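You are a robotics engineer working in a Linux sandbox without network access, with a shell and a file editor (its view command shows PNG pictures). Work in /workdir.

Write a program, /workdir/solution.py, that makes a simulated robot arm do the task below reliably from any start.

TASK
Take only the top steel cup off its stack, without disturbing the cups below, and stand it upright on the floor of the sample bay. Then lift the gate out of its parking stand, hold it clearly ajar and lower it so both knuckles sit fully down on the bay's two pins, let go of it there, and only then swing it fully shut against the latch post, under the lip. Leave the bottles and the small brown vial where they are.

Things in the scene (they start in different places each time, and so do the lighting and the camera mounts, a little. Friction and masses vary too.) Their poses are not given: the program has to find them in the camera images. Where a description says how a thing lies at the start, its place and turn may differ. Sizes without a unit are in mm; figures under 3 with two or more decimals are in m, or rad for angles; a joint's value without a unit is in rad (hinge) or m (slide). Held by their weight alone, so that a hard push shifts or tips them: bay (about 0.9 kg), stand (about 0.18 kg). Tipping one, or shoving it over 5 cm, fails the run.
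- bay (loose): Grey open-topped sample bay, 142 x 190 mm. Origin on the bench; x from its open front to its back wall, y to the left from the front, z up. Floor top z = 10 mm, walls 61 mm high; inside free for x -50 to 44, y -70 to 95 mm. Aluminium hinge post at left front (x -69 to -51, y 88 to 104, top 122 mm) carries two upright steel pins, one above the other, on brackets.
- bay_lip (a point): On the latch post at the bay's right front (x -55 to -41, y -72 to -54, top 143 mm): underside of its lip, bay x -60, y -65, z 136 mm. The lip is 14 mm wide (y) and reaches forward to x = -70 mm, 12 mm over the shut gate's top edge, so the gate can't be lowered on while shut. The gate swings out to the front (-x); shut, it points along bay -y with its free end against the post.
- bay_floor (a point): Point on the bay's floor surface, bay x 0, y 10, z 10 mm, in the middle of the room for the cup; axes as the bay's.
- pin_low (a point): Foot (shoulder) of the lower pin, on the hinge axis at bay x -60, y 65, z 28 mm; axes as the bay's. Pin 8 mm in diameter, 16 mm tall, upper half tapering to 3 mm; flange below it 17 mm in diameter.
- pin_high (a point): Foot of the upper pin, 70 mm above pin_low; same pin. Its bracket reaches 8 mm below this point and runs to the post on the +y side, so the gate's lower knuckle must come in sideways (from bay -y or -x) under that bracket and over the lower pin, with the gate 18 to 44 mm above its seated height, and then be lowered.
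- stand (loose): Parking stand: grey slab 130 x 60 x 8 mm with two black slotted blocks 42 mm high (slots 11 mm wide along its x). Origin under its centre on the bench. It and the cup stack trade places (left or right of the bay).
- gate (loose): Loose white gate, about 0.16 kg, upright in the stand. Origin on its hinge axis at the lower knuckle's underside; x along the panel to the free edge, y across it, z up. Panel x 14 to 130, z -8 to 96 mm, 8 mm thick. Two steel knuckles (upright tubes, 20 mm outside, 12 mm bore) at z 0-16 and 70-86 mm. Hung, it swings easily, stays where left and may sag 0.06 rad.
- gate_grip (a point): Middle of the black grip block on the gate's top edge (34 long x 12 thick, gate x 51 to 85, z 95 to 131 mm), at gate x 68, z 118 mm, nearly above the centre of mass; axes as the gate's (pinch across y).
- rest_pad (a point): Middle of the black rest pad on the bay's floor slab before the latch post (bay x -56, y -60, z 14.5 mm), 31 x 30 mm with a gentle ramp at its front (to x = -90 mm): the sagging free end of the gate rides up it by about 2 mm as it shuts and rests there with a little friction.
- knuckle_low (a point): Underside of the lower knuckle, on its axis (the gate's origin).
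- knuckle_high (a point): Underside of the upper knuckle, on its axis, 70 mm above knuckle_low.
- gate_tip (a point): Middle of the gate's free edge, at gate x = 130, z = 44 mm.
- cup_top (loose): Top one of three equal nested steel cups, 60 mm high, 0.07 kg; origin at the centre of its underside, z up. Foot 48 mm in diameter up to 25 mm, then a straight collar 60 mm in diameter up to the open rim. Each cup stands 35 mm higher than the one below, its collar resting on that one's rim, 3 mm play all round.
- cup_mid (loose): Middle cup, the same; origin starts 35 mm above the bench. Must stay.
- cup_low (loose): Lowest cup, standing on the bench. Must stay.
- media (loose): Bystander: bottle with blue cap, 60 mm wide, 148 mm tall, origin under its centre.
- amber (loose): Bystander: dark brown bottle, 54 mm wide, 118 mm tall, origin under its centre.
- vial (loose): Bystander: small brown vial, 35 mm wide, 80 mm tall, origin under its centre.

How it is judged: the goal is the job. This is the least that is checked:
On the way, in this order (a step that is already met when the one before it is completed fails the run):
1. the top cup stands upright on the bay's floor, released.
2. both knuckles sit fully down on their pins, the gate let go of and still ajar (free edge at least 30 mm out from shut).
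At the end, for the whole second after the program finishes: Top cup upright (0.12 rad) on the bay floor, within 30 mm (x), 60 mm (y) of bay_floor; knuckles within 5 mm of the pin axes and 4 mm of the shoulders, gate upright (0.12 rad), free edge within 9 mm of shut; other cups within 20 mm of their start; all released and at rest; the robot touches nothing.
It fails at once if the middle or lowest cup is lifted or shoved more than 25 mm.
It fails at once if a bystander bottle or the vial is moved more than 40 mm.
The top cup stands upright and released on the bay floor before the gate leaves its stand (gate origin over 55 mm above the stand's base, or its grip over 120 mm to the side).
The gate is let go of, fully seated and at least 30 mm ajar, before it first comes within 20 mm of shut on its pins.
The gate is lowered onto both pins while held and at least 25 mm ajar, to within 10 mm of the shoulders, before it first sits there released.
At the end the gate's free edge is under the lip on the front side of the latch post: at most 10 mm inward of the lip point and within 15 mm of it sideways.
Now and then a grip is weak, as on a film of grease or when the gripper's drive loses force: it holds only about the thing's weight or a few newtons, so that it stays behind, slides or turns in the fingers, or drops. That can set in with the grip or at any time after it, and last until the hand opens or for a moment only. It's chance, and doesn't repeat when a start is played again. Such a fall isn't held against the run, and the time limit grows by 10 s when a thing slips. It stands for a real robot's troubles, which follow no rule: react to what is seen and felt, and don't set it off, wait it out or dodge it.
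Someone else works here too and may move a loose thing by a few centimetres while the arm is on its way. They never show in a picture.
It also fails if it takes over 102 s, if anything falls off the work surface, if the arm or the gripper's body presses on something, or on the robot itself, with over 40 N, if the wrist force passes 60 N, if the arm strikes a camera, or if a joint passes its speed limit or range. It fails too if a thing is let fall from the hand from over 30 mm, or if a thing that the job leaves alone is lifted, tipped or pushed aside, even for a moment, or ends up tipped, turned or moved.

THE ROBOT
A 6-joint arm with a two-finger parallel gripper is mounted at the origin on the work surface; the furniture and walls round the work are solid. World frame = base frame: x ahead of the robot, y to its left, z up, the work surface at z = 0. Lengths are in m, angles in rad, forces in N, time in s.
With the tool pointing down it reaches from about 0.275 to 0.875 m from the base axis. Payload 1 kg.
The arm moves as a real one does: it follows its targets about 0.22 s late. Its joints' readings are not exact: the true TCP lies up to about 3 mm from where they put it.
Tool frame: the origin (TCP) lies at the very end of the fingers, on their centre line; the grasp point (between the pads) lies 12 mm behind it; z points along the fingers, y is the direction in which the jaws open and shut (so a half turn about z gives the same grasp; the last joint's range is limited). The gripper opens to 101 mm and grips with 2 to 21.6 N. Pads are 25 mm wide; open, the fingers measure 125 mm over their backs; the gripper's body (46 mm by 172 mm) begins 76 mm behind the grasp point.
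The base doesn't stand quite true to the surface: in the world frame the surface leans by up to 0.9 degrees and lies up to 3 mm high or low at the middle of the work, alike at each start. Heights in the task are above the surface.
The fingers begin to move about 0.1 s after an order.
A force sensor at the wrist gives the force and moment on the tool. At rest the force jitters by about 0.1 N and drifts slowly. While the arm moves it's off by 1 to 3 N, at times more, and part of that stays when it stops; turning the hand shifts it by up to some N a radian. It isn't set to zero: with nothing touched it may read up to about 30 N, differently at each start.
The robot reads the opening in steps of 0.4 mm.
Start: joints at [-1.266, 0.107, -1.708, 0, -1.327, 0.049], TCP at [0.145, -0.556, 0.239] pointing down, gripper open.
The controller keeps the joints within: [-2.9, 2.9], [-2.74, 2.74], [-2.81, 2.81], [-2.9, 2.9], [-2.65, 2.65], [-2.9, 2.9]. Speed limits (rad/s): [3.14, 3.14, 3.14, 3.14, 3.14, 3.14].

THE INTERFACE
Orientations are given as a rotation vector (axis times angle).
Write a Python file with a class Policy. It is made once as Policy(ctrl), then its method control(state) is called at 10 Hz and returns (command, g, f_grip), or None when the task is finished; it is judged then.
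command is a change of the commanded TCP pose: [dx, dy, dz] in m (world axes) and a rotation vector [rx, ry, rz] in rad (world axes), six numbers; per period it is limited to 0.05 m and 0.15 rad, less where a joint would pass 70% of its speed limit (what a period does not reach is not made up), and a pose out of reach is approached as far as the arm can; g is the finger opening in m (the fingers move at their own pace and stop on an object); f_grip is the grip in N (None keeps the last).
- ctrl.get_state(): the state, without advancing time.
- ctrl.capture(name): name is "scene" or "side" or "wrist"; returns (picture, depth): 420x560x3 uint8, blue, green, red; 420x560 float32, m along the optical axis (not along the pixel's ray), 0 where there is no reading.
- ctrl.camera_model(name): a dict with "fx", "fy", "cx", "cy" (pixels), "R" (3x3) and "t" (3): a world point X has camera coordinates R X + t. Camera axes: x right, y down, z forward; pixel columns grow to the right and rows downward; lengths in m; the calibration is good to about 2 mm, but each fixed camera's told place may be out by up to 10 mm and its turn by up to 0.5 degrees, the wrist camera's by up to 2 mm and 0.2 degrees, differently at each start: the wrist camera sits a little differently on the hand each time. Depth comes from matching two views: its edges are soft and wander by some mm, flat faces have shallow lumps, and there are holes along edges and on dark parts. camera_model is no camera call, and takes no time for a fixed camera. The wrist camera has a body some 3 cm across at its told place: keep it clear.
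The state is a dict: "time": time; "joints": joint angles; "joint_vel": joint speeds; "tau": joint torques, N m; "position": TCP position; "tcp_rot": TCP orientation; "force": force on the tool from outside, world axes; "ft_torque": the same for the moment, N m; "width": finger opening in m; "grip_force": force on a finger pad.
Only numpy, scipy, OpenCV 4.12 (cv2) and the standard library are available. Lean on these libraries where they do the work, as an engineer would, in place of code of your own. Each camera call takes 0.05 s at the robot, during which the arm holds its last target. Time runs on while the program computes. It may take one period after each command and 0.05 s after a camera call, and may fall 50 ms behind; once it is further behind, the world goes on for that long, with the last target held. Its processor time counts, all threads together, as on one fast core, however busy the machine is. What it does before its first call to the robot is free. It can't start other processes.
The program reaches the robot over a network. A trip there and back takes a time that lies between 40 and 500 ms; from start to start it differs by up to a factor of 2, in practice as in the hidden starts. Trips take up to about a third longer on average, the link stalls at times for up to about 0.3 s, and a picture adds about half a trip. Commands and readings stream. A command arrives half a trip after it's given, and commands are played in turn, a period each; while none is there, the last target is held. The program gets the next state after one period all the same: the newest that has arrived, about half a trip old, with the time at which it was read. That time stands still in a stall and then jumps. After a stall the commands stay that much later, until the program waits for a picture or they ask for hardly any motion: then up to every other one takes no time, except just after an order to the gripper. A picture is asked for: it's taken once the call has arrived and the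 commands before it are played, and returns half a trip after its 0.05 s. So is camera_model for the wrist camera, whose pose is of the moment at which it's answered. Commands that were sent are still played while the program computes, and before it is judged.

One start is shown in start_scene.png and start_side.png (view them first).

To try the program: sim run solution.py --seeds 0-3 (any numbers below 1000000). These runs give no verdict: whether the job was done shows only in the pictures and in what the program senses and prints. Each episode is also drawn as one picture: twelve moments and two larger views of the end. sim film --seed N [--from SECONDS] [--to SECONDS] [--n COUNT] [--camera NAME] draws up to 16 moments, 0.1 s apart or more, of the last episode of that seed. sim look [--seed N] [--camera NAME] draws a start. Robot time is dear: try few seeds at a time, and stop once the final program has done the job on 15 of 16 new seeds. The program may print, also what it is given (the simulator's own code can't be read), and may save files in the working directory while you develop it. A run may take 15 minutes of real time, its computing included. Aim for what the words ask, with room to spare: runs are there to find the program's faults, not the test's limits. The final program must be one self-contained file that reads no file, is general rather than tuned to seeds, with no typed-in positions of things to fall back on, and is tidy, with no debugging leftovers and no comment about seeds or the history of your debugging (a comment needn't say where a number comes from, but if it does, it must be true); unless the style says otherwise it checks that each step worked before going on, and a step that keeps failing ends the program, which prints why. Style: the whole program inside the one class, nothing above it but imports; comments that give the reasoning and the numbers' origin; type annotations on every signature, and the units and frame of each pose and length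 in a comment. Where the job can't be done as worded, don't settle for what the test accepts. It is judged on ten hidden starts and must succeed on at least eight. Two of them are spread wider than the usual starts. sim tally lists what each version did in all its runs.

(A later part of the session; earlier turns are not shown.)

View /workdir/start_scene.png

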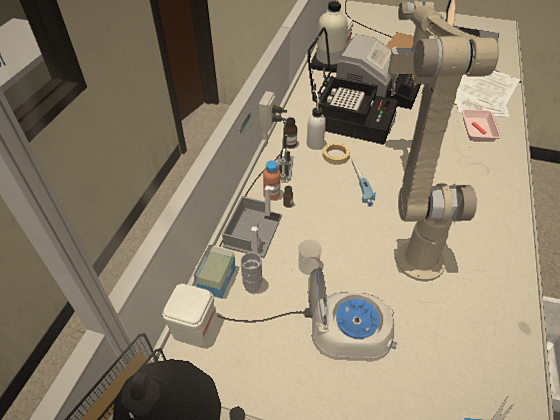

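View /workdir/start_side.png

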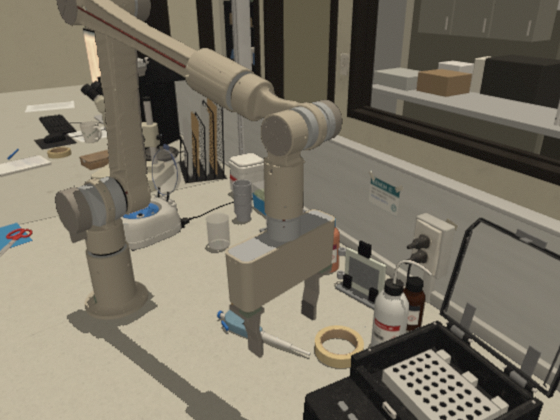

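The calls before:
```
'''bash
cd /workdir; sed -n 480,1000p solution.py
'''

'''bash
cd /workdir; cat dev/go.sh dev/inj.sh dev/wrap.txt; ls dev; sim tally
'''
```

```text
        here = (np.clip(x - 0.02, 0.36, self.SURVEY[1][0]), y, self.SURVEY[1][2])
        for spot in (here, *self.SURVEY):
            yield from self.cruise(self.down(spot, 0.0), spot[2])
            view = yield from self.look()
            places = [self.resting_poses(part, blob) for blob in self.new_blobs(view)]
            places.append([self.search(view, part)[0]])  # back where it started
            if part is self.gate:  # on the pins, or perched on their tips
                places.append([self.hung(a, (0, 0, up)) for a in np.arange(0, 1.5, 0.06) for up in (0, 0.016)])
            for guesses in places:
                part.pose = self.best_fit(view, part, guesses, self.FREE, 0.3)
                if part.pose is not None:
                    return
        raise self.Setback(f"cannot find the {part.name}")

    def new_blobs(self, view: SimpleNamespace) -> list[np.ndarray]:
        """Points (m, world) of the three largest patches that rise above what stood there earlier."""
        fresh = view.sound & (view.height > 0.005) & (view.height < 0.16) & (view.points[..., 0] < self.wall_x - 0.02)
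        points = view.points[fresh]
        # Heights of the background in 5 mm cells, 1.5 m each way from the base, widened by two cells.
        old, now = (tuple(np.clip(np.rint(p[:, :2] / 0.005).astype(int) + 300, 0, 600).T) for p in (self.background, points))
        relief = np.zeros((601, 601))
        np.maximum.at(relief, old, self.background[:, 2])
        above = points[:, 2] > cv2.dilate(relief, np.ones((5, 5)))[now] + 0.005
        fresh[fresh] = above & (self.distance(self.bay, self.apply(np.linalg.inv(self.bay.pose), points)) > 0.005)
        joined = cv2.dilate(fresh.astype(np.uint8), np.ones((7, 7), np.uint8))
        labels = cv2.connectedComponents(joined)[1]
        sizes = np.bincount(labels[fresh], minlength=1)
        return [view.points[fresh & (labels == k)].astype(float) for k in np.argsort(-sizes)[:3] if sizes[k] > 300]

    def resting_poses(self, part: SimpleNamespace, blob: np.ndarray) -> list[np.ndarray]:
        """Poses in which a part might lie where the points `blob` (m, world) are."""
        turns = np.linspace(0, 2 * np.pi, 24, endpoint=False)
        if part is self.cup:  # as high as it is wide, so its middle is 30 mm below its top however it lies
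            low, high = np.percentile(blob, (2, 98), axis=0)
            centre = (*(low + high)[:2] / 2, high[2] - 0.03)
            tips = [(0, 0), (0, np.pi)] + [(turn, np.pi / 2) for turn in turns]
            return [self.pose(centre, (0, 0, turn)) @ self.pose(turn=(0, tip, 0)) @ self.pose((0, 0, -0.03))
                    for turn, tip in tips]
        # The gate shows one face of its panel, whose plane is the blob's.
        centre = blob.mean(0)
        normal = np.linalg.svd(blob - centre, full_matrices=False)[2][2]
        face = self.pose(centre, Rotation.align_vectors(normal * np.sign(normal[2]), (0, 0, 1))[0].as_rotvec())
        return [face @ self.pose(turn=(0, 0, turn)) @ self.pose(turn=(side * np.pi / 2, 0, 0))
                @ self.pose((-0.068, -side * 0.004, -0.049)) for side in (1, -1) for turn in turns]

    def stand_gate_up(self) -> Generator:
        """Pinch a lying gate lightly by the ends of its block and hinge it up about its lower edge."""
        gate = self.gate
        opening = 0.05

        def plan() -> np.ndarray:
            # Jaws along the gate's x, the hand tipped about them if clutter is near. The fingertips
            # go 5 mm past the block's middle, but their corners stay 2 mm off the bench.
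            block = self.apply(gate.pose, self.GATE_GRIP)
            options, effort = [], []
            for turn in (np.pi / 2, -np.pi / 2):
                for tip in (0.0, -0.25, 0.25, -0.45, 0.45):
                    T = self.down(block, self.yaw(gate.pose) + turn) @ self.pose(turn=(0, tip, 0)) @ self.pose((0, 0, 0.005))
                    T = self.at_z(T, max(T[2, 3], self.bench_z(block) + 0.002 + 0.0125 * abs(np.sin(tip))))
                    if self.within_reach(T):
                        options.append(T)
                        # The camera sees more of the gate from over its panel.
                        effort.append(0.03 * abs(tip) + 0.005 * (T[:3, 0] @ gate.pose[:3, 2] > 0) + self.detour(T))
            return self.roomiest(options, effort, self.make_hand(opening), self.obstacles(block, gate))

        if abs(gate.pose[2, 0]) > 0.45:
            raise self.Setback("the gate lies too steeply askew to be picked up")
        if not self.has_room(plan):
            yield from self.drag_clear(gate, (0.068, 0, 0.055), 0.004, self.GATE_GRIP)
        self.squeeze = 5.0  # N: carries its 1.6 N, yet lets it turn between the pads
        yield from self.take(gate, plan, 0.034, opening)
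        # The hand follows the block's arc, coming upright on the way while the gate turns in it.
        foot = self.apply(gate.pose, (self.GATE_GRIP[0], 0, -0.008))  # middle of the lower edge, m, world
        pinch = self.apply(self.target, (0, 0, -0.005))  # m, world
        swing = Rotation.align_vectors((0, 0, 1), gate.pose[:3, 2])[0].as_rotvec()
        untip = Rotation.align_vectors((0, 0, -1), self.target[:3, 2])[0].as_rotvec()
        path = []
        for share in np.linspace(0, 1, 9):
            hinged = self.pose(foot, share * swing) @ self.pose(-foot)
            path.append(self.pose(self.apply(hinged, pinch), share * untip) @ self.pose(-pinch) @ self.target)
        yield from self.travel(*path, speed=0.09)
        yield from self.settle()
        self.grasp.pose = self.relative(self.target, hinged @ gate.pose)
        self.squeeze = self.FULL_GRIP
        yield from self.wait(3)
        yield from self.travel(self.raised(self.target, 0.015), speed=0.06)
        view = yield from self.look()
        self.check_grasp(view)

    def take_lying_cup(self) -> Generator:
        """Grip a lying cup across its collar, with the hand tipped towards its mouth if there is room."""
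        cup = self.cup
        opening = 0.076

        def plan() -> np.ndarray:
            options, effort = [], []
            for along in (0.042, 0.033):  # m up the cup: the collar's middle, or its lower end
                spot = self.apply(cup.pose, (0, 0, along))
                axis = self.pose(spot, (0, 0, np.arctan2(cup.pose[1, 2], cup.pose[0, 2])))
                for tip in (0.45, 0.2, 0.0):
                    for flip in (0, np.pi):
                        T = axis @ self.pose(turn=(0, tip + np.pi, 0)) @ self.pose((0, 0, 0.012), (0, 0, flip))
                        if self.within_reach(T):
                            options.append(T)
                            effort.append(self.detour(T) - 0.02 * tip - 0.3 * along)
            return self.roomiest(options, effort, self.make_hand(opening), self.obstacles(spot, cup))

        if self.lean(cup.pose) > 2.2:
            raise self.Setback("the cup stands on its head, which one turn of the hand cannot undo")
        if not self.has_room(plan):
            yield from self.drag_clear(cup, (0, 0, 0.036), 0.030, (0, 0, 0.036))
        yield from self.take(cup, plan, 0.060, opening)

    def has_room(self, plan: Callable[[], np.ndarray]) -> bool:
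        """Whether plan() finds a grasp."""
        try:
            plan()
        except self.Setback:
            return False
        return True

    def drag_clear(self, part: SimpleNamespace, middle: Sequence[float], radius: float, handle: Sequence[float]) -> Generator:
        """Draw a hemmed-in part 50 mm along the bench under the closed fingertips, then start afresh.

        The fingertips press `radius` m above the point `middle`; the way is chosen to leave most
        room round the point `handle`, where the part is to be gripped (both m, part's frame).
        """
        press = self.apply(part.pose, middle) + (0, 0, radius)  # m, world
        points = self.obstacles(press, part)
        points = points[points[:, 2] > 0.008]
        handle = self.apply(part.pose, handle)
        ways = [0.05 * np.array([np.cos(a), np.sin(a), 0]) for a in np.linspace(0, 2 * np.pi, 24, endpoint=False)]
        ways = [way for way in ways if np.linalg.norm((handle + way)[:2]) > 0.29  # the arm reaches in to 0.275 m
                and all(self.clearance(part, self.pose(s * way) @ part.pose, points) > 0.005 for s in (0.5, 1))]
        if not ways:
            raise self.Setback(f"the {part.name} is hemmed in on all sides")
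        tall = cKDTree(points[points[:, 2] > 0.03, :2])
        way = ways[int(np.argmax(tall.query((handle + ways)[:, :2])[0]))]
        options = [self.twisted(press, twist) for twist in np.linspace(-2.4, 2.4, 17)]
        along = np.vstack([points - s * way for s in (0, 0.5, 1)])
        start = self.roomiest(options, [self.detour(T) for T in options], self.make_hand(0.0), along)
        self.opening = 0.0
        yield from self.cruise(self.raised(start, 0.03), self.CRUISE_Z)
        yield from self.settle()
        # The arm gave about 0.5 mm a newton when it pushed, so 3 mm too deep presses with some 6 N.
        start = self.raised(start, -0.003)
        yield from self.travel(start, speed=0.04, stop=self.push_exceeds(10.0))
        yield from self.wait(3)
        yield from self.travel(self.pose(way) @ self.target, speed=0.05)
        yield from self.travel(self.raised(self.target, 0.04), speed=0.1)
        part.pose = None
        raise self.Setback(f"the {part.name} lay too close to other things, and was dragged clear")

    def stand_cup_up(self) -> Generator:
        """Set a cup that lies in the fingers down upright on a free patch of bench, by leaning the hand."""
        cup = self.cup
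        start = self.target[:3, 3]
        points = self.obstacles(start, cup, 0.5)
        points = points[points[:, 2] > 0.012]
        spots = start + np.mgrid[-0.2:0.21:0.04, -0.2:0.21:0.04, 0:1].reshape(3, -1).T
        spots = spots[(spots[:, 0] < self.wall_x - 0.12) & (np.linalg.norm(spots[:, :2], axis=1) > 0.35)]
        room = np.minimum(cKDTree(points[:, :2]).query(spots[:, :2])[0], 0.08)  # the open hand takes 65 mm
        options, effort = [], []
        for spot in spots[np.argsort(np.linalg.norm(spots - start, axis=1) - 10 * room)[:6]]:
            for twist in np.linspace(-1.6, 1.6, 9):
                for tip in (-1.1, -0.85, 0.85, 1.1):
                    T = self.twisted(spot, twist) @ self.pose(turn=(0, tip, 0))
                    # Its weight rights the cup from a lean of up to 0.65 rad (foot 48 mm, middle 30 mm up).
                    lean = self.lean(T @ self.grasp.pose)
                    if lean < 0.5 and self.within_reach(T):
                        lowest = self.apply(T @ self.grasp.pose, cup.skin[:3000])[:, 2].min()
                        options.append(self.raised(T, self.bench_z(spot) - lowest))
                        effort.append(0.03 * lean + 0.002 * abs(twist - self.twist(self.target)))
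        goal = self.roomiest(options, effort, self.make_hand(0.101), points)
        yield from self.carry(goal)
        yield from self.travel(self.raised(goal, 0.02), speed=0.15)
        view = yield from self.look()
        self.check_grasp(view)
        goal = self.raised(self.target, 0.001 - self.height_above(cup, self.bench_z(cup.pose[:3, 3])))
        yield from self.travel(goal, speed=0.04)
        yield from self.release(0.101)
        yield from self.travel(self.target @ self.pose((0, 0, -0.07)), speed=0.15)
        cup.pose = self.bench() @ self.pose((*cup.pose[:2, 3], 0))

    def detour(self, T: np.ndarray) -> float:
        """Effort (m of clearance) of turning the hand to TCP pose T; it keeps a choice from flipping."""
        return 0.015 * min(abs(self.twist(T) - self.twist(self.target)), 1.0)

    def within_reach(self, T: np.ndarray) -> bool:
        """Whether the wrist can give a leaning TCP pose without nearing its singularity or its range."""
        # Leaning back towards the base lines the hand up with the forearm; leaning to the side uses
        # up about as much of the last joint's range as the lean itself.
        outward = T[:2, 2] @ T[:2, 3] / np.linalg.norm(T[:2, 3])
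        return bool(outward < 0.3 and abs(self.twist(T)) + np.pi - self.lean(T) < self.MAX_TWIST)

    # ---------------------------------------------------------------- moving

    def step(self, T: np.ndarray) -> tuple[np.ndarray, float, float]:
        """Command that moves the target to the TCP pose T, unless the fingers have closed on nothing."""
        if self.grasp and self.state["width"] < self.grasp.width - 0.006:
            self.lose_part()
        turn = Rotation.from_matrix(T[:3, :3] @ self.target[:3, :3].T).as_rotvec()
        command = np.r_[T[:3, 3] - self.target[:3, 3], turn]
        self.idle = self.idle + 1 if T is self.target else 0
        self.target = T
        return command, self.opening, self.squeeze

    def wait(self, periods: int) -> Generator:
        """Hold the target."""
        for _ in range(periods):
            yield self.step(self.target)

    def settle(self) -> Generator:
        """Wait, for 2 s at most, until the readings show the arm at rest on its target."""
        yield from self.wait(max(2 - self.idle, 0))
        for _ in range(18):
            if self.gap(self.tcp(), self.target) < 0.0015 and abs(self.state["joint_vel"]).max() < 0.03:
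                return
            yield from self.wait(1)

    def travel(self, *poses: np.ndarray, speed: float = 0.3, stop: Callable[[], bool] | None = None) -> Generator:
        """Move straight through TCP poses at `speed` m/s, easing the corners, until stop() is true."""
        # A pose becomes position, heading and lean. The heading is counted from the arm's bearing,
        # so that the hand always turns the way that keeps the last joint within its range.
        knots = []
        for T in (self.target, *poses):
            heading = np.arctan2(T[1, 3], T[0, 3]) + self.twist(T)
            lean = Rotation.from_matrix(self.relative(self.down((0, 0, 0), heading), T)[:3, :3]).as_rotvec()
            knots.append(np.r_[T[:3, 3], heading, lean])
        legs = np.diff(knots, axis=0)
        # 1.25 rad/s keeps under the 0.15 rad a period that a command may turn.
        durations = np.maximum(np.linalg.norm(legs[:, :3], axis=1) / speed, np.linalg.norm(legs[:, 3:], axis=1) / 1.25)
        times = np.r_[0, np.cumsum(durations + 1e-4)]
        ticks = np.linspace(0, times[-1], int(times[-1] / 0.1) + 2)
        ease = np.array([1, 2, 2, 1]) / 6 if speed > 0.1 else np.array([1, 1]) / 2
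        moves = [np.convolve(np.diff(np.interp(ticks, times, column)), ease) for column in np.transpose(knots)]
        for q in knots[0] + np.cumsum(moves, axis=1).T:
            yield self.step(self.down(q[:3], q[3]) @ self.pose(turn=q[4:]))
            if stop and stop():
                return

    def cruise(self, goal: np.ndarray, z: float, speed: float = 0.35) -> Generator:
        """Go to the TCP pose `goal`; unless it is close by, at world height `z` m and away from the wall."""
< truncated lines 244-294 >
... -330, -88),  # body
            (0, 86, -36, 0, -330, -130),  # camera, told at (69, -18, -148) mm
            (0, 45, -25, 5, -330, -60),  # the camera's line of sight to the fingertips
            (-60, 60, -60, 60, -330, -200),  # wrist
        ], [])

    def height_above(self, part: SimpleNamespace, z: float) -> float:
        """How far (m) a part's lowest point is above world height `z` m."""
        return float(self.apply(part.pose, part.skin)[:, 2].min() - z)

    # ---------------------------------------------------------------- seeing

    def look(self) -> Generator:
        """Come to rest, take a wrist picture and bring the clutter map up to date; return the view."""
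        yield from self.settle()
        image, depth = self.ctrl.capture("wrist")
        if self.lens is None:  # the mount is fixed, so one trip over the network for it is enough
            self.lens = self.ctrl.camera_model("wrist")
            self.state = self.ctrl.get_state()
            camera = np.linalg.inv(self.pose(self.lens["t"], Rotation.from_matrix(self.lens["R"]).as_rotvec()))
            self.mount = self.relative(self.tcp(), camera)
            self.centre_mount(depth)
        self.state = self.ctrl.get_state()
        # The arm is still sagging at its first reading, and commands can be cut short. High up, where
        # nothing can be pushing the hand aside, such a difference is taken out of the target.
        if self.target[2, 3] > 0.25 and self.gap(self.tcp(), self.target) > 0.003:
            self.target = self.tcp()
        view = self.make_view(image, depth, self.tcp(), self.state["width"])
        self.update_clutter(view)
        return view

    def centre_mount(self, depth: np.ndarray) -> None:
        """Take out the mount's sideways error: the two fingers must lie evenly about the tool's axis."""
        close = (depth > 0) & (depth < 0.19)
        x, y, z = self.apply(self.mount, self.rays(depth)[close] * depth[close][:, None]).T  # m, tool frame
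        y = y[(abs(x - 0.010) < 0.004) & (abs(z + 0.035) < 0.025)]  # the fingers' sides that face the camera
        self.mount[1, 3] -= np.mean([np.percentile(side, (10, 90)) for side in (y[y > 0], y[y < 0])])

    def rays(self, depth: np.ndarray) -> np.ndarray:
        """Each pixel's ray to a depth of 1 m, camera frame."""
        v, u = np.indices(depth.shape)
        return np.dstack([(u - self.lens["cx"]) / self.lens["fx"], (v - self.lens["cy"]) / self.lens["fy"], np.ones(u.shape)])

    def make_view(self, image: np.ndarray, depth: np.ndarray, tcp: np.ndarray, width: float) -> SimpleNamespace:
        """Per-pixel data of a picture taken at TCP pose `tcp` with the fingers `width` m open."""
        view = SimpleNamespace(tcp=tcp, camera=tcp @ self.mount, depth=depth)
        view.points = self.apply(view.camera, self.rays(depth) * depth[..., None])  # m, world
        valid = depth > 0
        self.fit_bench(view.points[::4, ::4][valid[::4, ::4]])
        view.height = (view.points @ (-self.plane[0], -self.plane[1], 1) - self.plane[2]).astype(np.float32)
        # Extremes over 3x3 pixels bridge the small holes and the wander of the depth's edges.
        box = np.ones((3, 3), np.uint8)
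        view.nearest = cv2.erode(np.where(valid, depth, np.float32(9)), box)
        view.filled = np.where(valid, depth, cv2.erode(view.nearest, box))
        view.high = cv2.dilate(np.where(valid, view.height, np.float32(-1)), box)
        view.low = cv2.erode(np.where(valid, view.height, np.float32(1)), box)
        # Sound pixels are neither smeared across an edge (steeper than 5 in 1) nor on the hand.
        view.sound = valid & (cv2.dilate(depth, box) - view.nearest < 10 * depth / self.lens["fx"])
        close = valid & (depth < 0.19)
        x, y, z = self.apply(np.linalg.inv(tcp), view.points[close]).T  # m, tool frame
        fingers = (abs(x) < 0.018) & (abs(y) > width / 2 - 0.003) & (abs(y) < width / 2 + 0.025) & (z < 0.004)
        view.sound[close] &= ~(fingers | ((abs(x) < 0.03) & (z < -0.055)))
        # In log brightness an edge is as strong in shadow as in light.
        view.grey = cv2.GaussianBlur(np.log(image.mean(2, dtype=np.float32) + 10), (0, 0), 0.6)
        return view

    def fit_bench(self, points: np.ndarray) -> None:
        """Fit the bench's plane to `points` (m, world), in bands narrow enough to leave out the bay's floor."""
        # The first band allows for the stated 0.9 degrees of lean and 3 mm of offset.
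        bands = (0.012, 0.005, 0.003, 0.002) if self.plane is None else (0.005, 0.003, 0.002)
        plane = np.zeros(3) if self.plane is None else self.plane
        rows = np.c_[points[:, :2], np.ones(len(points))]
        for band in bands:
            on = abs(points[:, 2] - rows @ plane) < band
            if on.sum() > 1000:
                plane = np.linalg.lstsq(rows[on], points[on, 2], rcond=None)[0]
        self.plane = plane

    def update_clutter(self, view: SimpleNamespace) -> None:
        """Drop remembered points that the view sees through, and add what it sees above the bench."""
        behind = self.lookup(view, view.nearest, self.clutter, 9.0) - self.project(view, self.clutter)[1]
        # Lone pixels, and thin low fringes along the depth's edges, are matching errors.
        raised = (view.sound & (view.height > 0.005)).astype(np.float32)
        real = raised * cv2.blur(raised, (5, 5)) > np.where(view.height < 0.025, 0.7, 0.25)
        seen = view.points[::2, ::2][real[::2, ::2]]
        x, y, z = self.apply(np.linalg.inv(view.tcp), seen).T  # m, tool frame
        seen = seen[(abs(x) > 0.03) | (abs(y) > 0.09) | (z > 0.01)]  # leave out what the hand's mask missed
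        if self.grasp:  # what hangs in the hand is no obstacle, even if it has slid
            held = view.tcp @ self.grasp.pose
            seen = seen[self.distance(self.grasp.part, self.apply(np.linalg.inv(held), seen)) > 0.03]
        self.clutter = self.thin(np.vstack([seen, self.clutter[(behind < 0.008) | (behind > 1)]]), 0.005)

    def follow(self, view: SimpleNamespace, part: SimpleNamespace) -> None:
        """Measure a part again near its last pose, allowing for its having been moved by some cm."""
        pose = self.refine(view, part, part.pose, part.slack)
        if not self.is_sure(view, part, pose):
            centre = self.apply(part.pose, (part.lo + part.hi) / 2)
            shifts = np.mgrid[-0.06:0.061:0.01, -0.06:0.061:0.01, 0:1].reshape(3, -1).T
            moved = [self.pose(centre + shift, (0, 0, turn)) @ self.pose(-centre) @ part.pose
                     for shift in shifts for turn in (-0.2, -0.1, 0, 0.1, 0.2)]
            pose = self.best_fit(view, part, [pose] + moved, part.slack, 0.15)
        if pose is None:
            if part is not self.bay:
                part.pose = None
            raise self.Setback(f"the {part.name} is not where it was")
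        part.pose = pose

    def best_fit(self, view: SimpleNamespace, part: SimpleNamespace, guesses: Sequence[np.ndarray],
                 slack: np.ndarray, least: float) -> np.ndarray | None:
        """Refine the most promising guessed poses; return the best with a support of `least`, if any."""
        rough = [self.support(view, part, T, 0.008, 300)[0] for T in guesses]
        best, most = None, least
        for k in np.argsort(rough)[::-1][:5]:
            pose = self.refine(view, part, guesses[k], slack)
            amount, purity = self.support(view, part, pose)
            # The cups left in the stack look just like the one that is wanted.
            offset = pose[:3, 3] - self.stack[:3, 3]
            in_stack = part is self.cup and np.linalg.norm(offset[:2]) < 0.045 and offset[2] < -0.015
            if amount > most and purity > 0.8 and not in_stack:
                best, most = pose, amount
        return best

    def is_sure(self, view: SimpleNamespace, part: SimpleNamespace, T: np.ndarray) -> bool:
        """Whether a fit scores as right ones did in wrist pictures (from 0.47 and 0.88 up)."""
        amount, purity = self.support(view, part, T)
        return amount > 0.45 and purity > 0.87

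    def support(self, view: SimpleNamespace, part: SimpleNamespace, T: np.ndarray, tolerance: float = 0.004,
                samples: int = 3000) -> tuple[float, float]:
        """Compare a part at pose T with the depth, to `tolerance` m.

        Returns the share of its camera-facing skin that is seen less the share that is seen
        through, and the share seen of these two together. Hidden skin counts neither way.
        """
        skin = self.apply(T, self.facing(view, part, T, samples)[0])
        z = self.project(view, skin)[1]
        seen = np.sum(abs(self.lookup(view, view.filled, skin, 9.0) - z) < tolerance)
        behind = self.lookup(view, view.nearest, skin, 9.0) - z
        through = np.sum((behind > tolerance) & (behind < 1))
        return float((seen - through) / max(len(skin), 1)), float(seen / max(seen + through, 1))

    def facing(self, view: SimpleNamespace, part: SimpleNamespace, T: np.ndarray,
               samples: int | None = None) -> tuple[np.ndarray, np.ndarray]:
        """Points and normals (part's frame) of the skin that faces the camera enough to give sound depth."""
        skin, normal = part.skin[:samples], part.normal[:samples]
        sight = self.relative(T, view.camera)[:3, 3] - skin
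        faces = (sight * normal).sum(1) > 0.25 * np.linalg.norm(sight, axis=1)
        return skin[faces], normal[faces]

    def search(self, view: SimpleNamespace, part: SimpleNamespace) -> tuple[np.ndarray, float]:
        """Look all over a view for an upright part at its start height; return a rough pose and its score.

        Its highest point is tried on everything of that height, at each heading. The score is the
        share of its top faces that are there, less the shares that are missing or hemmed in.
        """
        bench = self.bench()
        seeds = view.points[(abs(view.height - part.summit[2]) < 0.005) & (view.depth > 0)]
        seeds = self.thin(self.apply(np.linalg.inv(bench), seeds) * (1, 1, 0), 0.004)
        if not len(seeds):
            return bench, -1.0
        yaws = np.radians(np.arange(0, 360, 3))
        turns = Rotation.from_euler("z", yaws).as_matrix()
        pivot = part.summit * (1, 1, 0)
        tops, air = (np.einsum("kij,nj->kni", turns, points - pivot) for points in (part.tops, part.air))
        i, k = np.indices((len(seeds), len(yaws))).reshape(2, -1)
        for count, keep in ((6, 3000), (None, 1)):  # a few samples weed out most candidates cheaply
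            solid, free = seeds[i, None] + tops[k, :count], seeds[i, None] + air[k, :count]
            rise = self.lookup(view, view.high, self.apply(bench, solid), np.nan) - solid[..., 2]
            block = self.lookup(view, view.low, self.apply(bench, free), np.nan) - free[..., 2]
            score = ((abs(rise) < 0.007).mean(1) - ((rise < -0.012) & (rise > -1)).mean(1)
                     - ((block > -0.005) & (block < 0.03)).mean(1))
            best = np.argsort(-score)[:keep]
            i, k, score = i[best], k[best], score[best]
        pose = bench @ self.pose(seeds[i[0]], (0, 0, yaws[k[0]])) @ self.pose((0, 0, part.start_z) - pivot)
        return pose, float(score[0])

    def refine(self, view: SimpleNamespace, part: SimpleNamespace, T: np.ndarray, slack: np.ndarray) -> np.ndarray:
        """Fit a part's pose from the guess T, starting afresh while a fit still moves it by over 4 mm."""
        ends = np.array([part.lo, part.hi])
        for _ in range(3):
            before, T = T, self.fit(view, part, T, slack)
            if np.linalg.norm(self.apply(T, ends) - self.apply(before, ends), axis=1).max() < 0.004:
                break
        return T

    def fit(self, view: SimpleNamespace, part: SimpleNamespace, T: np.ndarray, slack: np.ndarray) -> np.ndarray:
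        """Improve a part's pose T by robust point-to-plane ICP joined with its top edges.

        Only skin that faces the camera is matched, or the far side of a thin wall would catch the
        points. Edges are taken from the depth at first, and from the sharper colour picture at last.
        """
        if part is self.bay:  # it stands on the bench, as this view measures that
            T = self.pose(T[:3, 3]) @ self.pose(-self.bench()[:3, 3]) @ self.bench() @ self.pose(turn=(0, 0, self.yaw(T)))
        centre = (part.lo + part.hi) / 2
        cloud = view.points[view.sound & (view.height > 0.004)]
        inside = (abs(self.apply(np.linalg.inv(T), cloud) - centre) < (part.hi - part.lo) / 2 + 0.015).all(1)
        cloud = np.random.default_rng(0).permutation(self.thin(cloud[inside], 0.002))[:2500]
        # The gate and the bay's pins touch each other: neither may claim the other's points.
        other = self.gate if part is self.bay else self.bay
        if other.pose is not None:
            cloud = cloud[self.distance(other, self.apply(np.linalg.inv(other.pose), cloud)) > 0.002]
        skin, normal = self.facing(view, part, T)
        tree = cKDTree(skin, balanced_tree=False)
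        moved = np.zeros(6)
        # Rounds as (how far a point may be off, m; how far an edge may be off, pixels).
        for band, reach in [(0.012, 16)] * 3 + [(0.006, 8)] * 3 + [(0.004, 3.5)] * 3 + [(0.003, 2.5)] * 2:
            points = self.apply(np.linalg.inv(T), cloud)
            gaps, nearest = tree.query(points, distance_upper_bound=band)
            points, nearest, gaps = points[gaps < band], nearest[gaps < band], gaps[gaps < band]
            offset, way = points - skin[nearest], normal[nearest]
            beside = gaps ** 2 - (offset * way).sum(1) ** 2 > 0.0012 ** 2  # past a face's rim: pull sideways too
            way[beside] = offset[beside] / gaps[beside, None]
            miss = (offset * way).sum(1)
            edge, across, pixels, size = self.find_edges(view, part, T, reach)
            # Cauchy weights. A depth point counts as good to 3 mm only, as neighbours share their errors.
            weight = np.r_[1 / np.hypot(1, 3 * miss / band) / 0.003, 1 / np.hypot(reach / 4, pixels) / size]
            points, way, miss = np.r_[points, edge], np.r_[way, across], np.r_[miss, pixels * size]
            rows = np.r_[np.c_[way, np.cross(points - centre, way)] * weight[:, None], np.diag(1 / slack)]
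            change = np.linalg.lstsq(rows, np.r_[miss * weight, -moved / slack], rcond=None)[0]
            moved += change
            T = T @ self.pose(centre + change[:3], change[3:]) @ self.pose(-centre)
        return T

    def find_edges(self, view: SimpleNamespace, part: SimpleNamespace, T: np.ndarray, reach: float) -> tuple:
        """Find the rims of a part's upper faces within `reach` pixels of where pose T puts them.

        Returns the edge points that were found and the directions across them (part's frame),
        how many pixels that way each was found, and a pixel's size there (m).
```

```text
#!/bin/bash
cd /workdir; cat solution.py dev/wrap.txt $2 > dev/run.py; sim run dev/run.py --seeds $1
#!/bin/bash
# seeds part delay(periods after first grip) length
cat > /workdir/dev/inj.txt <<X

_B2 = Policy
class Policy(_B2):
    _n=0
    def step(self,T):
        c,g,f=super().step(T)
        if (self.grasp and self.grasp.part.name=='$2') or 0<self._n:
            self._n+=1
            if self._n==$3: print(round(self.state['time'],1),'INJECT at',self.state['position'].round(3)); self._w=self.state['width']
            if $3<=self._n<$3+$4 and g==0: g=self._w+${5:-.003}
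        return c,g,f
X
/workdir/dev/go.sh $1 /workdir/dev/inj.txt


import pickle as _pk, os as _os, time as _t
np.set_printoptions(precision=4, suppress=True, linewidth=200, legacy='1.25')
_Base = Policy
class Policy(_Base):
    VERB=False
    def __init__(self, ctrl):
        self._log=[]; self._pics=[]; self._fits=[]; self._notes=[]
        super().__init__(ctrl)
    def note(self,*a):
        s=f"{self.state['time']:.1f} [{len(self._pics)-1}] "+' '.join(map(str,a)); self._notes.append(s)
        if self.VERB: print(s)
    def control(self, state):
        try:
            r = super().control(state)
        except Exception:
            import traceback; print(traceback.format_exc()); r=None
        self._log.append((state, self.target.copy(), self.opening))
        if r is None:
            try: print('end: cup',(self.relative(self.bay.pose,self.cup.pose)[:3,3]*1e3).round(1),'knuckles',(self.knuckle_offsets()*1e3).round(1).tolist(),'out',round(self.ajar()*130,1),'bay',self.bay.pose[:2,3].round(3),round(self.yaw(self.bay.pose),2))
            except Exception: pass
            self._dump()
        return r
    def _dump(self):
        if not hasattr(self,'_name'):
            self._name=f"{int(_t.time()*100)%10**7}"; print('log',self._name)
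        _pk.dump((self._log,self._pics,self._fits),open(f'/workdir/data/r{self._name}.pkl','wb'))
        open(f'/workdir/data/r{self._name}.txt','w').write('\n'.join(self._notes)+'\n')
    def make_view(self, image, depth, tcp, width):
        self._pics.append(dict(image=image,depth=depth,tcp=tcp,mount=self.mount,lens=self.lens,state=self.state,poses={p.name:p.pose for p in (self.bay,self.gate,self.cup)}))
        if self.state['time']>92: self._dump()
        return super().make_view(image,depth,tcp,width)
    def _rec(self,view,part,before,tag):
        if part.pose is None: return
        self._fits.append((len(self._pics)-1, part.edge[part.face@part.pose[2,:3]>.5], before, part.pose, part.name))
        ex=''
        if part is self.gate and self.gap(part.pose,self.hung(0))<.06: ex=f"kn {(self.knuckle_offsets()*1e3).round(1).tolist()} out {self.ajar()*130:.1f}"
        self.note(tag,part.name,'sup',np.round(self.support(view,part,part.pose),2),'shift',((part.pose-before)[:3,3]*1e3).round(1),'lean',round(self.lean(part.pose),3),ex,'w',round(self.state['width']*1e3,1),'pad',round(self.state['grip_force'],2))
    def follow(self, view, part):
        b=part.pose; super().follow(view,part); self._rec(view,part,b,'follow')
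    def check_grasp(self, view):
        p=self.grasp.part; b=view.tcp@self.grasp.pose; super().check_grasp(view); self._rec(view,p,b,'held')
    def best_fit(self, view, part, guesses, slack, least):
        r=super().best_fit(view,part,guesses,slack,least); self.note('best_fit',part.name,len(guesses),None if r is None else (r[:3,3].round(3),r[:3,2].round(2),np.round(self.support(view,part,r),2)))
        if r is not None: self._fits.append((len(self._pics)-1, part.edge[part.face@r[2,:3]>.5], r, r, part.name))
        return r
    def search(self, view, part):
        r=super().search(view,part); self.note('search',part.name,round(r[1],2),r[0][:3,3].round(3),round(self.yaw(r[0]),2)); return r
    def roomiest(self, options, effort, hand, points):
        r=super().roomiest(options,effort,hand,points); self.note('room',round(self.clearance(hand,r,points)*1e3,1),'twist',round(self.twist(r),2),'wall',round(self.wall_x,4)); return r
    def plan_entry(self):
        r=super().plan_entry(); p=self.obstacles(self.bay.pose[:3,3], self.bay); p=p[p[:,2]>.015]; self.note('entry',r,round(self.clearance(self.gate,self.hung(r[0]),p),3),round(self.clearance(self.gate,self.hung(*r[1]),p),3)); return r
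    def gate_grasp(self):
        r=super().gate_grasp(); self.note('gate room',round(self.clearance(self.make_hand(.06),r,self.obstacles(r[:3,3],self.gate))*1e3,1)); return r
a0.py
a1.py
a10.py
a11.py
a12.py
a13.py
a14.py
a15.py
a2.py
a3.py
a4.py
a5.py
a6.py
a7.py
a8.py
a9.py
go.sh
inj.sh
inj.txt
probe0.py
probe1.py
proto.py
rp.py
run.py
show.py
u.py
vis.py
wrap.txt
versions 1-2: 4 runs
version 3, dev/run.py: 1 runs, on seeds 0; peak wrist force 3 N, highest fall 0 mm, largest shift of a thing to be left alone 12 mm
version 4, dev/run.py: 6 runs, on seeds 1-6; peak wrist force 6 N, highest fall 0 mm, largest shift of a thing to be left alone 3 mm
version 5, dev/run.py: 2 runs, on seeds 1,4; peak wrist force 3 N, highest fall 0 mm, largest shift of a thing to be left alone 5 mm
version 6, dev/run.py: 6 runs, on seeds 1,7-11; peak wrist force 4 N, highest fall 0 mm, largest shift of a thing to be left alone 2 mm
version 7, dev/run.py: 4 runs, on seeds 8-9,12-13; peak wrist force 4 N, highest fall 0 mm, largest shift of a thing to be left alone 1 mm
version 8, dev/run.py: 2 runs, on seeds 14-15; peak wrist force 1 N, highest fall 121 mm, largest shift of a thing to be left alone 0 mm
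version 9, dev/run.py: 2 runs, on seeds 16-17; peak wrist force 2 N, highest fall 135 mm, largest shift of a thing to be left alone 1 mm
version 10, dev/run.py: 2 runs, on seeds 14-15; peak wrist force 1 N, highest fall 137 mm, largest shift of a thing to be left alone 0 mm
version 11, dev/run.py: 2 runs, on seeds 16-17; peak wrist force 6 N, highest fall 136 mm, largest shift of a thing to be left alone 1 mm
version 12, dev/run.py: 3 runs, on seeds 14-15,18; peak wrist force 8 N, highest fall 137 mm, largest shift of a thing to be left alone 3 mm
version 13, dev/run.py: 1 runs, on seeds 16; peak wrist force 6 N, highest fall 120 mm, largest shift of a thing to be left alone 0 mm
version 14, dev/run.py: 1 runs, on seeds 19; peak wrist force 10 N, highest fall 121 mm, largest shift of a thing to be left alone 3 mm
The program as it stands hasn't run.
```

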